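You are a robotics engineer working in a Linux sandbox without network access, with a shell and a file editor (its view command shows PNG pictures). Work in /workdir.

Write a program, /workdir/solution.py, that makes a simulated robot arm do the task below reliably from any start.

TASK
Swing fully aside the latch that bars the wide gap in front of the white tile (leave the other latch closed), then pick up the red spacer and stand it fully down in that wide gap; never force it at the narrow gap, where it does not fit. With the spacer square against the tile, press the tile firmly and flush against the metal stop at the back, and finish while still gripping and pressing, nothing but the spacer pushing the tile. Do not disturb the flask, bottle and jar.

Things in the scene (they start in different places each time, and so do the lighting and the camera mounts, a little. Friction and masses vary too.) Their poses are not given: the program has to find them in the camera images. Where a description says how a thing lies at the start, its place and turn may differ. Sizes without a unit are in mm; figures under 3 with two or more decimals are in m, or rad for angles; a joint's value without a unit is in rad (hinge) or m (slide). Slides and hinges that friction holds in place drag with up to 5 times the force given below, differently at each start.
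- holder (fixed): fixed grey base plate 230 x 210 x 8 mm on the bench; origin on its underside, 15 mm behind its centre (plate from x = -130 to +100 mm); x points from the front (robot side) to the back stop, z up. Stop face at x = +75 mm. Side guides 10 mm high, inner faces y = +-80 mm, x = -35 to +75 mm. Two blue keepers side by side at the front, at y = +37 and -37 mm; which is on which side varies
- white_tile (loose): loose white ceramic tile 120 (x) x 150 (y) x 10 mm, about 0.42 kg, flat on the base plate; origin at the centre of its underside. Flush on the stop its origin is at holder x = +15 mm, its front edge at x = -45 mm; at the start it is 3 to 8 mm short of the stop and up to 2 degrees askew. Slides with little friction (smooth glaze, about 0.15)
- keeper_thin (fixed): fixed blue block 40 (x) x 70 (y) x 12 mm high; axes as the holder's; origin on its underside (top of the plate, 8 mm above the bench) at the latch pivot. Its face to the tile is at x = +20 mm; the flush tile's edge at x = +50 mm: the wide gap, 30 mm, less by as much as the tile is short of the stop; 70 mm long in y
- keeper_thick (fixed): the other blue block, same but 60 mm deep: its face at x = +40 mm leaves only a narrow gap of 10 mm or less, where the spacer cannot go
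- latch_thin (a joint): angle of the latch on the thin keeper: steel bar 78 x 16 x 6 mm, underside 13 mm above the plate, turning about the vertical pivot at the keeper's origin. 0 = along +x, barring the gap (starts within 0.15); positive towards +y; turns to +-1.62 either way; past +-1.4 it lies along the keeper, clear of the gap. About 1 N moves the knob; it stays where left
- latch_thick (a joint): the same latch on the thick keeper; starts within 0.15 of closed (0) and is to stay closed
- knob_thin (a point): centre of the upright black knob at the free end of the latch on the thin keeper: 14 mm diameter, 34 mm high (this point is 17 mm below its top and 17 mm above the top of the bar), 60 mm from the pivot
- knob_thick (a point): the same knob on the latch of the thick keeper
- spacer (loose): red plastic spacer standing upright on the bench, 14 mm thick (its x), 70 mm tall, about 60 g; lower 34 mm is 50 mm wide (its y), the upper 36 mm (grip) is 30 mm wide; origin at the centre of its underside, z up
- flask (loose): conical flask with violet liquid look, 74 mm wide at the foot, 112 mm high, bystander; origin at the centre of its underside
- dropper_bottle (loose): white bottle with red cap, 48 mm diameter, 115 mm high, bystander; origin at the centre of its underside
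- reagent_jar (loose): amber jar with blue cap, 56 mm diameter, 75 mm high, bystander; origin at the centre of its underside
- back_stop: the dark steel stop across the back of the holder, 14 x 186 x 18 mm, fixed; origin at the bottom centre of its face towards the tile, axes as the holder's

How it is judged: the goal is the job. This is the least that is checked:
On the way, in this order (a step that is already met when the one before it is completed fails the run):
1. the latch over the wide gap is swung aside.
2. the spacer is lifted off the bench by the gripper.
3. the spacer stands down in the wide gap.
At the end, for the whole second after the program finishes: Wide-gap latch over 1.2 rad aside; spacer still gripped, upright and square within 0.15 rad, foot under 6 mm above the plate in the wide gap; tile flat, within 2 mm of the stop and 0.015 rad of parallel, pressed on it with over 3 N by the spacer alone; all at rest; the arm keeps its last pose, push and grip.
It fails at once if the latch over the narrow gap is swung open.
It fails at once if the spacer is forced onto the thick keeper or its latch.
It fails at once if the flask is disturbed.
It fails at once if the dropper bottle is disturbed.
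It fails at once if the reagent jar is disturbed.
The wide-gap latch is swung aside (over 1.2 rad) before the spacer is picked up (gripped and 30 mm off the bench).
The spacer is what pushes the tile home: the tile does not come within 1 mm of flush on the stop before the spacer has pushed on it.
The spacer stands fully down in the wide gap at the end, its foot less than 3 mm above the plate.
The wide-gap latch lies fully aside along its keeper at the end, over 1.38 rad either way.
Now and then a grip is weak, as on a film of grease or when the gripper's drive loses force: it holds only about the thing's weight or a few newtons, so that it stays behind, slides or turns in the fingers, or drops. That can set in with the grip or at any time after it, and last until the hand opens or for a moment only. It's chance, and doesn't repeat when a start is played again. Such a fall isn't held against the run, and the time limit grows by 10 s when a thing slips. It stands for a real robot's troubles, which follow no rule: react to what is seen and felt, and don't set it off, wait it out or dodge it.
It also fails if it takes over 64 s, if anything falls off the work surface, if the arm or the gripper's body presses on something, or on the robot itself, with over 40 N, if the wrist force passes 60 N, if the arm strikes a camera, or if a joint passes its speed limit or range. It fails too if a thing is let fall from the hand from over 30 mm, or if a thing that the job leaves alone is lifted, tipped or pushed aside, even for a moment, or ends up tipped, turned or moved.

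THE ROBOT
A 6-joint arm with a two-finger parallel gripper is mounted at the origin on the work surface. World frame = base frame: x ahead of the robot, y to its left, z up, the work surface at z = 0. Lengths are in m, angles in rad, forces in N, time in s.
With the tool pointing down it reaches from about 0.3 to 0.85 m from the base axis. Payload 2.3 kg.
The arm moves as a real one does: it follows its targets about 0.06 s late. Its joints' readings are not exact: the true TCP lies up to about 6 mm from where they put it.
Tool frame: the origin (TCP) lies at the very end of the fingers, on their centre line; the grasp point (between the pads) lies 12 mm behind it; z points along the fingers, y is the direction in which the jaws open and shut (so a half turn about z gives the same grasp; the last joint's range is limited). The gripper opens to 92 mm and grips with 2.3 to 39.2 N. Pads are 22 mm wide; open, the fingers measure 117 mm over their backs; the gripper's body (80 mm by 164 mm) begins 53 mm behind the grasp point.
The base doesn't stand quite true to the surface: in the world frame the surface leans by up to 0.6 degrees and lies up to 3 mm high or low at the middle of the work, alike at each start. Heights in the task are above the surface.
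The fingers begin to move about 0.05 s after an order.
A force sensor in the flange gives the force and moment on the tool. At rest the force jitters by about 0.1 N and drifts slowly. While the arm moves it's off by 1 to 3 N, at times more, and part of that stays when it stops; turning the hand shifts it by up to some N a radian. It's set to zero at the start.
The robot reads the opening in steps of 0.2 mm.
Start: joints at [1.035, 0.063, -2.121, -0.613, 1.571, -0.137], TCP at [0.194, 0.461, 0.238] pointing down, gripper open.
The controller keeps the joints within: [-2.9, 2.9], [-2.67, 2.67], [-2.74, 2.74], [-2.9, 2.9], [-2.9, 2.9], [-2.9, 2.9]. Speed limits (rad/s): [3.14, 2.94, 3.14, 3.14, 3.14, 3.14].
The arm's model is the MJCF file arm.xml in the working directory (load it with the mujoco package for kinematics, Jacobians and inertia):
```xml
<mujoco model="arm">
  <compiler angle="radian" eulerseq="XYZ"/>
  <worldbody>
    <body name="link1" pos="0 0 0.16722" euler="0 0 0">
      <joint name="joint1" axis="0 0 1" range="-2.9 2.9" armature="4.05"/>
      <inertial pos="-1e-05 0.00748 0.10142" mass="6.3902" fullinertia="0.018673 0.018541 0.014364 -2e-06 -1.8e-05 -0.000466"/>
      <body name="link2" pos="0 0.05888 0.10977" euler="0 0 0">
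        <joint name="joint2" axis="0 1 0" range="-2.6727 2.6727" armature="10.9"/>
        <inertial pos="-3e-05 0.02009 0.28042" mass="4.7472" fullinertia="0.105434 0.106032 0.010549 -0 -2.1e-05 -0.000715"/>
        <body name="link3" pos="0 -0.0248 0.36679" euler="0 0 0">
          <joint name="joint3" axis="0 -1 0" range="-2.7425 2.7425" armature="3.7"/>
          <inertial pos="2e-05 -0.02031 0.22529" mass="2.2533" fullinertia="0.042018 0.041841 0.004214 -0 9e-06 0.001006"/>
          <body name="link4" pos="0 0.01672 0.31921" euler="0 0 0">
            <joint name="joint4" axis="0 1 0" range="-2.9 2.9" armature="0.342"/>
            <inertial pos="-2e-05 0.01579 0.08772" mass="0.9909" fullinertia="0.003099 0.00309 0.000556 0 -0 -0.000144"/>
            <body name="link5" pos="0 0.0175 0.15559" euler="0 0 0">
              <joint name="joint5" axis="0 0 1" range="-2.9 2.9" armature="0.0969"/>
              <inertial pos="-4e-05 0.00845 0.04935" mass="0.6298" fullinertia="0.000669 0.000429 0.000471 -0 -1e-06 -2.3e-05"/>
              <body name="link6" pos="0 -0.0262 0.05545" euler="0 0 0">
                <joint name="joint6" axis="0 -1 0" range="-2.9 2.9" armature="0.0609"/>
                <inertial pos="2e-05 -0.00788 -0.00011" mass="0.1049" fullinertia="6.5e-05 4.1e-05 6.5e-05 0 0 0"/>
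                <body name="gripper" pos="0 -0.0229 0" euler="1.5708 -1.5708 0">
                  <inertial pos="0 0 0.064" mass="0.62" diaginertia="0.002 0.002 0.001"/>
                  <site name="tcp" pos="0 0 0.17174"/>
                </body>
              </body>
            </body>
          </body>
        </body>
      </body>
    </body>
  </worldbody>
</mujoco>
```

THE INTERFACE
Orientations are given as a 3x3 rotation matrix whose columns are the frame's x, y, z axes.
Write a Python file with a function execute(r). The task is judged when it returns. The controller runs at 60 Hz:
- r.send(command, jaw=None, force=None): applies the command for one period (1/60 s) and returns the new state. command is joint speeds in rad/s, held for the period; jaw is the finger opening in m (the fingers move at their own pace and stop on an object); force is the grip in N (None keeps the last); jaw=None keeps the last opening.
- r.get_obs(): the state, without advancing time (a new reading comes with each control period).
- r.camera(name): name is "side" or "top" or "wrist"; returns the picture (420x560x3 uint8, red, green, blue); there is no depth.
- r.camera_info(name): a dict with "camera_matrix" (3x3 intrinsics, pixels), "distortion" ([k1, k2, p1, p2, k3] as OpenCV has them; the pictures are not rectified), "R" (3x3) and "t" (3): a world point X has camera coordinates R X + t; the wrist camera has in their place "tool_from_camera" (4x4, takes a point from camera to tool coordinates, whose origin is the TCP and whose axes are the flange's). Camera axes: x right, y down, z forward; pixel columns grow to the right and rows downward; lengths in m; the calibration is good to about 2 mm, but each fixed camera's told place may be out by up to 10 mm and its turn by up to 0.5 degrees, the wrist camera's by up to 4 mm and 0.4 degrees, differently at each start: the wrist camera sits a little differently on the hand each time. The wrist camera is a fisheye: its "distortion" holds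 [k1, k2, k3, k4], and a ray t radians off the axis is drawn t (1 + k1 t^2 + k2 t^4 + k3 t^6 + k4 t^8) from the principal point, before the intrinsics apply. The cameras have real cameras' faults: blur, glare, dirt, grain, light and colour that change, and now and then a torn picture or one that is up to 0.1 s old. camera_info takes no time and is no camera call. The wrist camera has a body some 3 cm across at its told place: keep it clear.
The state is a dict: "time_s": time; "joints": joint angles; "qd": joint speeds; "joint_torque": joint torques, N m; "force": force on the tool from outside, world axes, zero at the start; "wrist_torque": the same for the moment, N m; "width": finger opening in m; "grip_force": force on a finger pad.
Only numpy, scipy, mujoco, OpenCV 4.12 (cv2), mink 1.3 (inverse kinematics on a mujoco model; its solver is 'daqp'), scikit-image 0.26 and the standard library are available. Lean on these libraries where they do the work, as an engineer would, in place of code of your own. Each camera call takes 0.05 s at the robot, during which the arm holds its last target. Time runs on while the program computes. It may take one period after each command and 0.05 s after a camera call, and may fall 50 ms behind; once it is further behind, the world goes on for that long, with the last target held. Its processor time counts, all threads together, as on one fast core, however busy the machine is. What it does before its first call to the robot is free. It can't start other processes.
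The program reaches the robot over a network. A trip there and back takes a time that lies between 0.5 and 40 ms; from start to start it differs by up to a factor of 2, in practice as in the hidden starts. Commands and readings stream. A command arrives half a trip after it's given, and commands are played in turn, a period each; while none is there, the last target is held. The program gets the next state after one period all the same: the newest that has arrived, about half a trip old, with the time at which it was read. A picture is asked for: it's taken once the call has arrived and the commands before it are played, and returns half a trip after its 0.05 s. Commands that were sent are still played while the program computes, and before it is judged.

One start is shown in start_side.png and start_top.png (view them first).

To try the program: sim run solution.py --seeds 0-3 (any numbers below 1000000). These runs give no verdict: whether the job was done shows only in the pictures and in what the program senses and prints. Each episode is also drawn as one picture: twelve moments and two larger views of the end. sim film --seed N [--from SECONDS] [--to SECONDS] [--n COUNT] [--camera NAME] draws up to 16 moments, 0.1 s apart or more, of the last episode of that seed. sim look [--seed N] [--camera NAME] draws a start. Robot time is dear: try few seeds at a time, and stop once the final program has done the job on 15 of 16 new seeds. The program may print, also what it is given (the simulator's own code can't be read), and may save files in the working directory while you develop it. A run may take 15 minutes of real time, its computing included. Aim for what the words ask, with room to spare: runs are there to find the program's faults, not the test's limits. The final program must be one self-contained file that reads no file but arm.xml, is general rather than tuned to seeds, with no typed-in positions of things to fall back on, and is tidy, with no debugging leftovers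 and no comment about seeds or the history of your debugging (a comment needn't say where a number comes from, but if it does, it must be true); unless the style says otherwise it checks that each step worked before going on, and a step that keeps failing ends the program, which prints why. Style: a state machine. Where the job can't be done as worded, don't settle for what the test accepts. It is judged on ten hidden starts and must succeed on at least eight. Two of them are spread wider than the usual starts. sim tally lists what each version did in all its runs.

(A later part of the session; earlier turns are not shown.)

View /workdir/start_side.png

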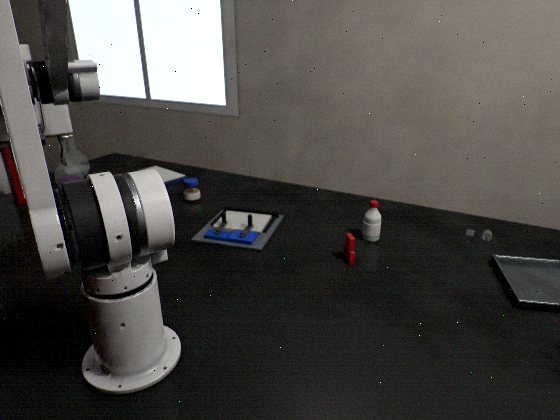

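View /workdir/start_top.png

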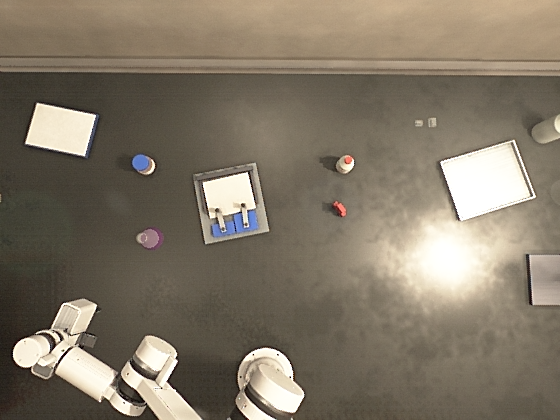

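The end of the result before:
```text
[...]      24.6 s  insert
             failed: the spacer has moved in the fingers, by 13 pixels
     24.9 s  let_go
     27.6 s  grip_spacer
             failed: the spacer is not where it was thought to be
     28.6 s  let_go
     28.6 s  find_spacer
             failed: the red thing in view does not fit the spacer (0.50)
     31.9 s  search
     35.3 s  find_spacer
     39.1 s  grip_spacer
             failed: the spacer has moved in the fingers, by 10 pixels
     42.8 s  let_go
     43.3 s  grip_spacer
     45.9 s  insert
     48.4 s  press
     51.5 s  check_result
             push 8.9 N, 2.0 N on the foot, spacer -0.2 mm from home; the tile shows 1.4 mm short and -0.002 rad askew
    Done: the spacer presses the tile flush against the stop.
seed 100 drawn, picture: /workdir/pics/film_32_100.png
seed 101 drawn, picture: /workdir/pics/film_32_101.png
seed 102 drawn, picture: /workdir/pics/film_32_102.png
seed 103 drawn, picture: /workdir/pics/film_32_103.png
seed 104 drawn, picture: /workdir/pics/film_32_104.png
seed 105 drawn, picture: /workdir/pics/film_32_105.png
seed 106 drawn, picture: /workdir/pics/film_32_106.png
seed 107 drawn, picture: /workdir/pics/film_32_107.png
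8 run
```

```bash
cd /workdir; sim film --seed 102 --from 22.5 --to 30 --n 16 --camera wrist; sim film --seed 107 --from 23 --to 29 --n 16 --camera wrist; sim film --seed 100 --from 22 --to 28 --n 16 --camera wrist
```

View /workdir/pics/film_32_102.png

```text
picture: /workdir/pics/part_3_102.png
picture: /workdir/pics/part_4_107.png
picture: /workdir/pics/part_5_100.png
```

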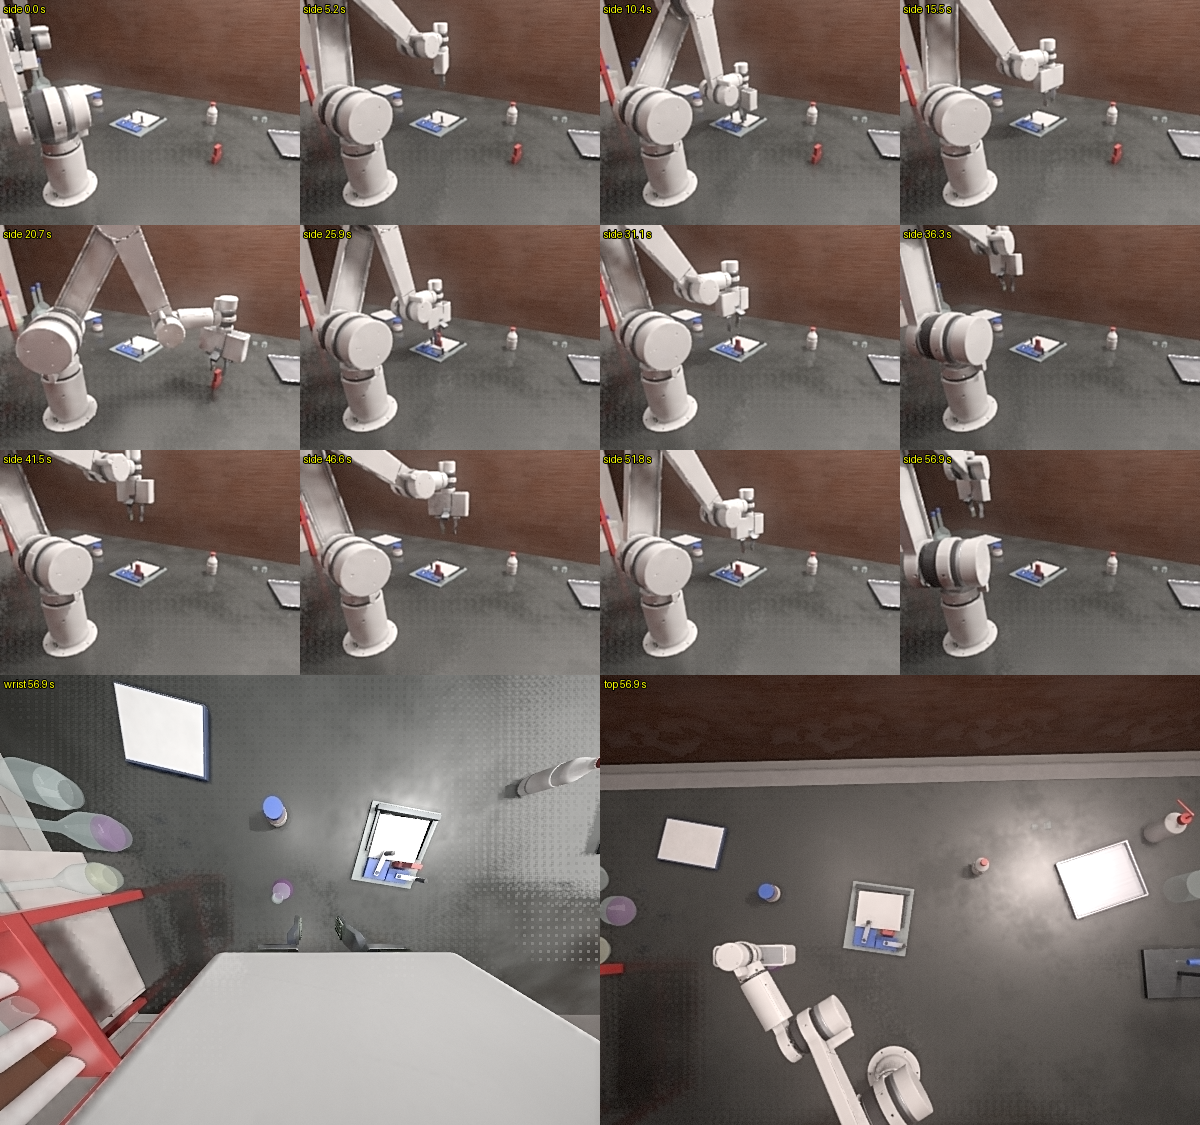

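```bash
cd /workdir; cat solution.py dev/tail.py > dev/run.py; sim run dev/run.py --seeds 102,107,100 | grep -v -e match_holder -e find_things -e fit_holder
```

```text
seed 102: ran (58.71 s, 1.88 s of it while the program computed)
  peaks (forces smoothed over 0.04 s; joint_speed as a share of its limit): {'wrist_N': 9.88, 'joint_speed': 0.68}
  printed:
      0.0 s  survey
      3.8 s  measure_holder
      7.8 s  swing_latch
                . clearances [252.81]
     13.3 s  check_latch
             latch at -1.58 rad, the other at -0.12 rad
     14.7 s  find_spacer
                . fit_spacer good 1.00
                . locate_spacer [ 360.19 -406.03    2.4 ] yaw 1.28 tilt 0.01 q 0.96
     18.3 s  grip_spacer
                . clearances [105.]
                . fit_spacer good 0.93
                . red_extent [-0.5  -3.08]
     21.9 s  lift
                . red_extent [-0.5  -3.08]
     23.0 s  carry
                . clearances [22.48]
                . red_extent [15.5  -0.08]
             failed: the spacer has moved in the fingers, by 16 pixels
     25.8 s  let_go
     28.6 s  grip_spacer
                . clearances [21.]
                . fit_spacer good 0.28
             failed: the spacer is not where it was thought to be
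     29.7 s  let_go
     29.7 s  find_spacer
                . fit_spacer good 0.48
                . fit_spacer good 0.10
                . fit_spacer good 0.42
                . locate_spacer [459.02   7.18  40.56] yaw 2.97 tilt 0.02 q 0.43
             failed: the red thing in view does not fit the spacer (0.43)
     33.0 s  search
     36.5 s  find_spacer
                . fit_spacer good 0.67
                . fit_spacer good 0.21
                . fit_spacer good 0.61
                . locate_spacer [460.41   5.99  22.06] yaw -0.15 tilt 0.02 q 0.56
             failed: the red thing in view does not fit the spacer (0.56)
     39.5 s  search
     42.9 s  find_spacer
                . fit_spacer good 0.47
                . fit_spacer good 0.09
                . fit_spacer good 0.35
                . locate_spacer [460.6    5.38  27.64] yaw -0.14 tilt 0.13 q 0.41
             failed: the red thing in view does not fit the spacer (0.41)
     46.1 s  search
     49.5 s  find_spacer
                . fit_spacer good 0.46
                . fit_spacer good 0.09
                . fit_spacer good 0.38
                . locate_spacer [460.18   6.96  37.96] yaw 2.95 tilt 0.10 q 0.41
             failed: the red thing in view does not fit the spacer (0.41)
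     52.8 s  search
     56.2 s  find_spacer
             failed: nothing on the bench looks like the spacer
    Giving up, out of tries or time: find_spacer failed because nothing on the bench looks like the spacer.
    data/r_2153223.pkl
seed 107: ran (54.56 s, 1.43 s of it while the program computed)
  peaks (forces smoothed over 0.04 s; joint_speed as a share of its limit): {'wrist_N': 8.52, 'joint_speed': 0.68}
  printed:
      0.0 s  survey
      3.8 s  measure_holder
      7.5 s  swing_latch
                . clearances [152.29]
     13.0 s  check_latch
             latch at -1.58 rad, the other at -0.04 rad
     14.4 s  find_spacer
                . fit_spacer good 0.89
                . fit_spacer good 0.26
                . fit_spacer good 0.42
                . locate_spacer [ 403.93 -361.87    0.08] yaw 2.44 tilt 0.01 q 0.87
     17.6 s  grip_spacer
                . clearances [105.]
                . fit_spacer good 0.98
                . red_extent [-1.   -0.05]
     21.0 s  lift
                . red_extent [-1.   -0.05]
     22.1 s  carry
                . clearances [44.05]
                . red_extent [-0.5  -0.05]
     24.8 s  insert
                . red_extent [12.   -2.05]
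             failed: the spacer has moved in the fingers, by 13 pixels
     25.1 s  let_go
     27.8 s  grip_spacer
                . clearances [21.24]
                . fit_spacer good 0.23
             failed: the spacer is not where it was thought to be
     28.8 s  let_go
     28.8 s  find_spacer
                . fit_spacer good 0.59
                . fit_spacer good 0.10
                . fit_spacer good 0.59
                . locate_spacer [541.36 -61.73  16.37] yaw 0.17 tilt 0.02 q 0.55
             failed: the red thing in view does not fit the spacer (0.55)
     32.1 s  search
     35.6 s  find_spacer
                . fit_spacer good 0.68
                . fit_spacer good 0.21
                . fit_spacer good 0.34
                . locate_spacer [535.72 -61.94   7.56] yaw 0.24 tilt 0.11 q 0.60
     39.5 s  grip_spacer
                . clearances [19.43]
                . fit_spacer good 0.41
                . red_extent [18.5  0.9]
             failed: the spacer has moved in the fingers, by 10 pixels
     43.1 s  let_go
     43.6 s  grip_spacer
                . clearances [21.24]
                . fit_spacer good 0.62
                . red_extent [12.   -3.41]
     46.3 s  insert
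                . red_extent [12.   -3.41]
     48.8 s  press
     51.9 s  check_result
                . red_extent [11.5  -3.41]
             push 8.8 N, 1.8 N on the foot, spacer -0.2 mm from home; the tile shows 1.4 mm short and -0.002 rad askew
    Done: the spacer presses the tile flush against the stop.
    after 1 s [8.8 1.7] 0.013816 39.01173949241638
    data/r_2153198.pkl
seed 100: ran (38.68 s, 1.12 s of it while the program computed)
  peaks (forces smoothed over 0.04 s; joint_speed as a share of its limit): {'wrist_N': 13.34, 'joint_speed': 0.68}
  printed:
      0.0 s  survey
      3.8 s  measure_holder
      7.7 s  swing_latch
                . clearances [30.23]
     13.3 s  check_latch
             latch at 1.60 rad, the other at -0.13 rad
     14.7 s  find_spacer
                . fit_spacer good 1.00
                . locate_spacer [ 409.61 -222.07    7.37] yaw 1.79 tilt 0.01 q 0.96
     18.1 s  grip_spacer
                . clearances [105.]
                . fit_spacer good 0.96
                . red_extent [ 4.5 -2.2]
     21.3 s  lift
                . red_extent [ 2.5 -2.2]
     22.4 s  carry
                . clearances [18.98]
                . red_extent [12.  -4.2]
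             failed: the spacer has moved in the fingers, by 8 pixels
     25.2 s  let_go
     27.8 s  grip_spacer
                . clearances [21.61]
                . fit_spacer good 0.76
                . red_extent [10.5  -3.43]
     30.3 s  insert
                . red_extent [11.   -3.43]
     32.8 s  press
     36.1 s  check_result
                . red_extent [10.5  -4.43]
             push 8.9 N, 2.1 N on the foot, spacer -0.4 mm from home; the tile shows 1.7 mm short and 0.004 rad askew
    Done: the spacer presses the tile flush against the stop.
    after 1 s [8.8 2.2] 0.013816 39.02695298194885
    data/r_2153124.pkl
seed 100 drawn, picture: /workdir/pics/film_35_100.png
seed 102 drawn, picture: /workdir/pics/film_35_102.png
seed 107 drawn, picture: /workdir/pics/film_35_107.png
3 run
```

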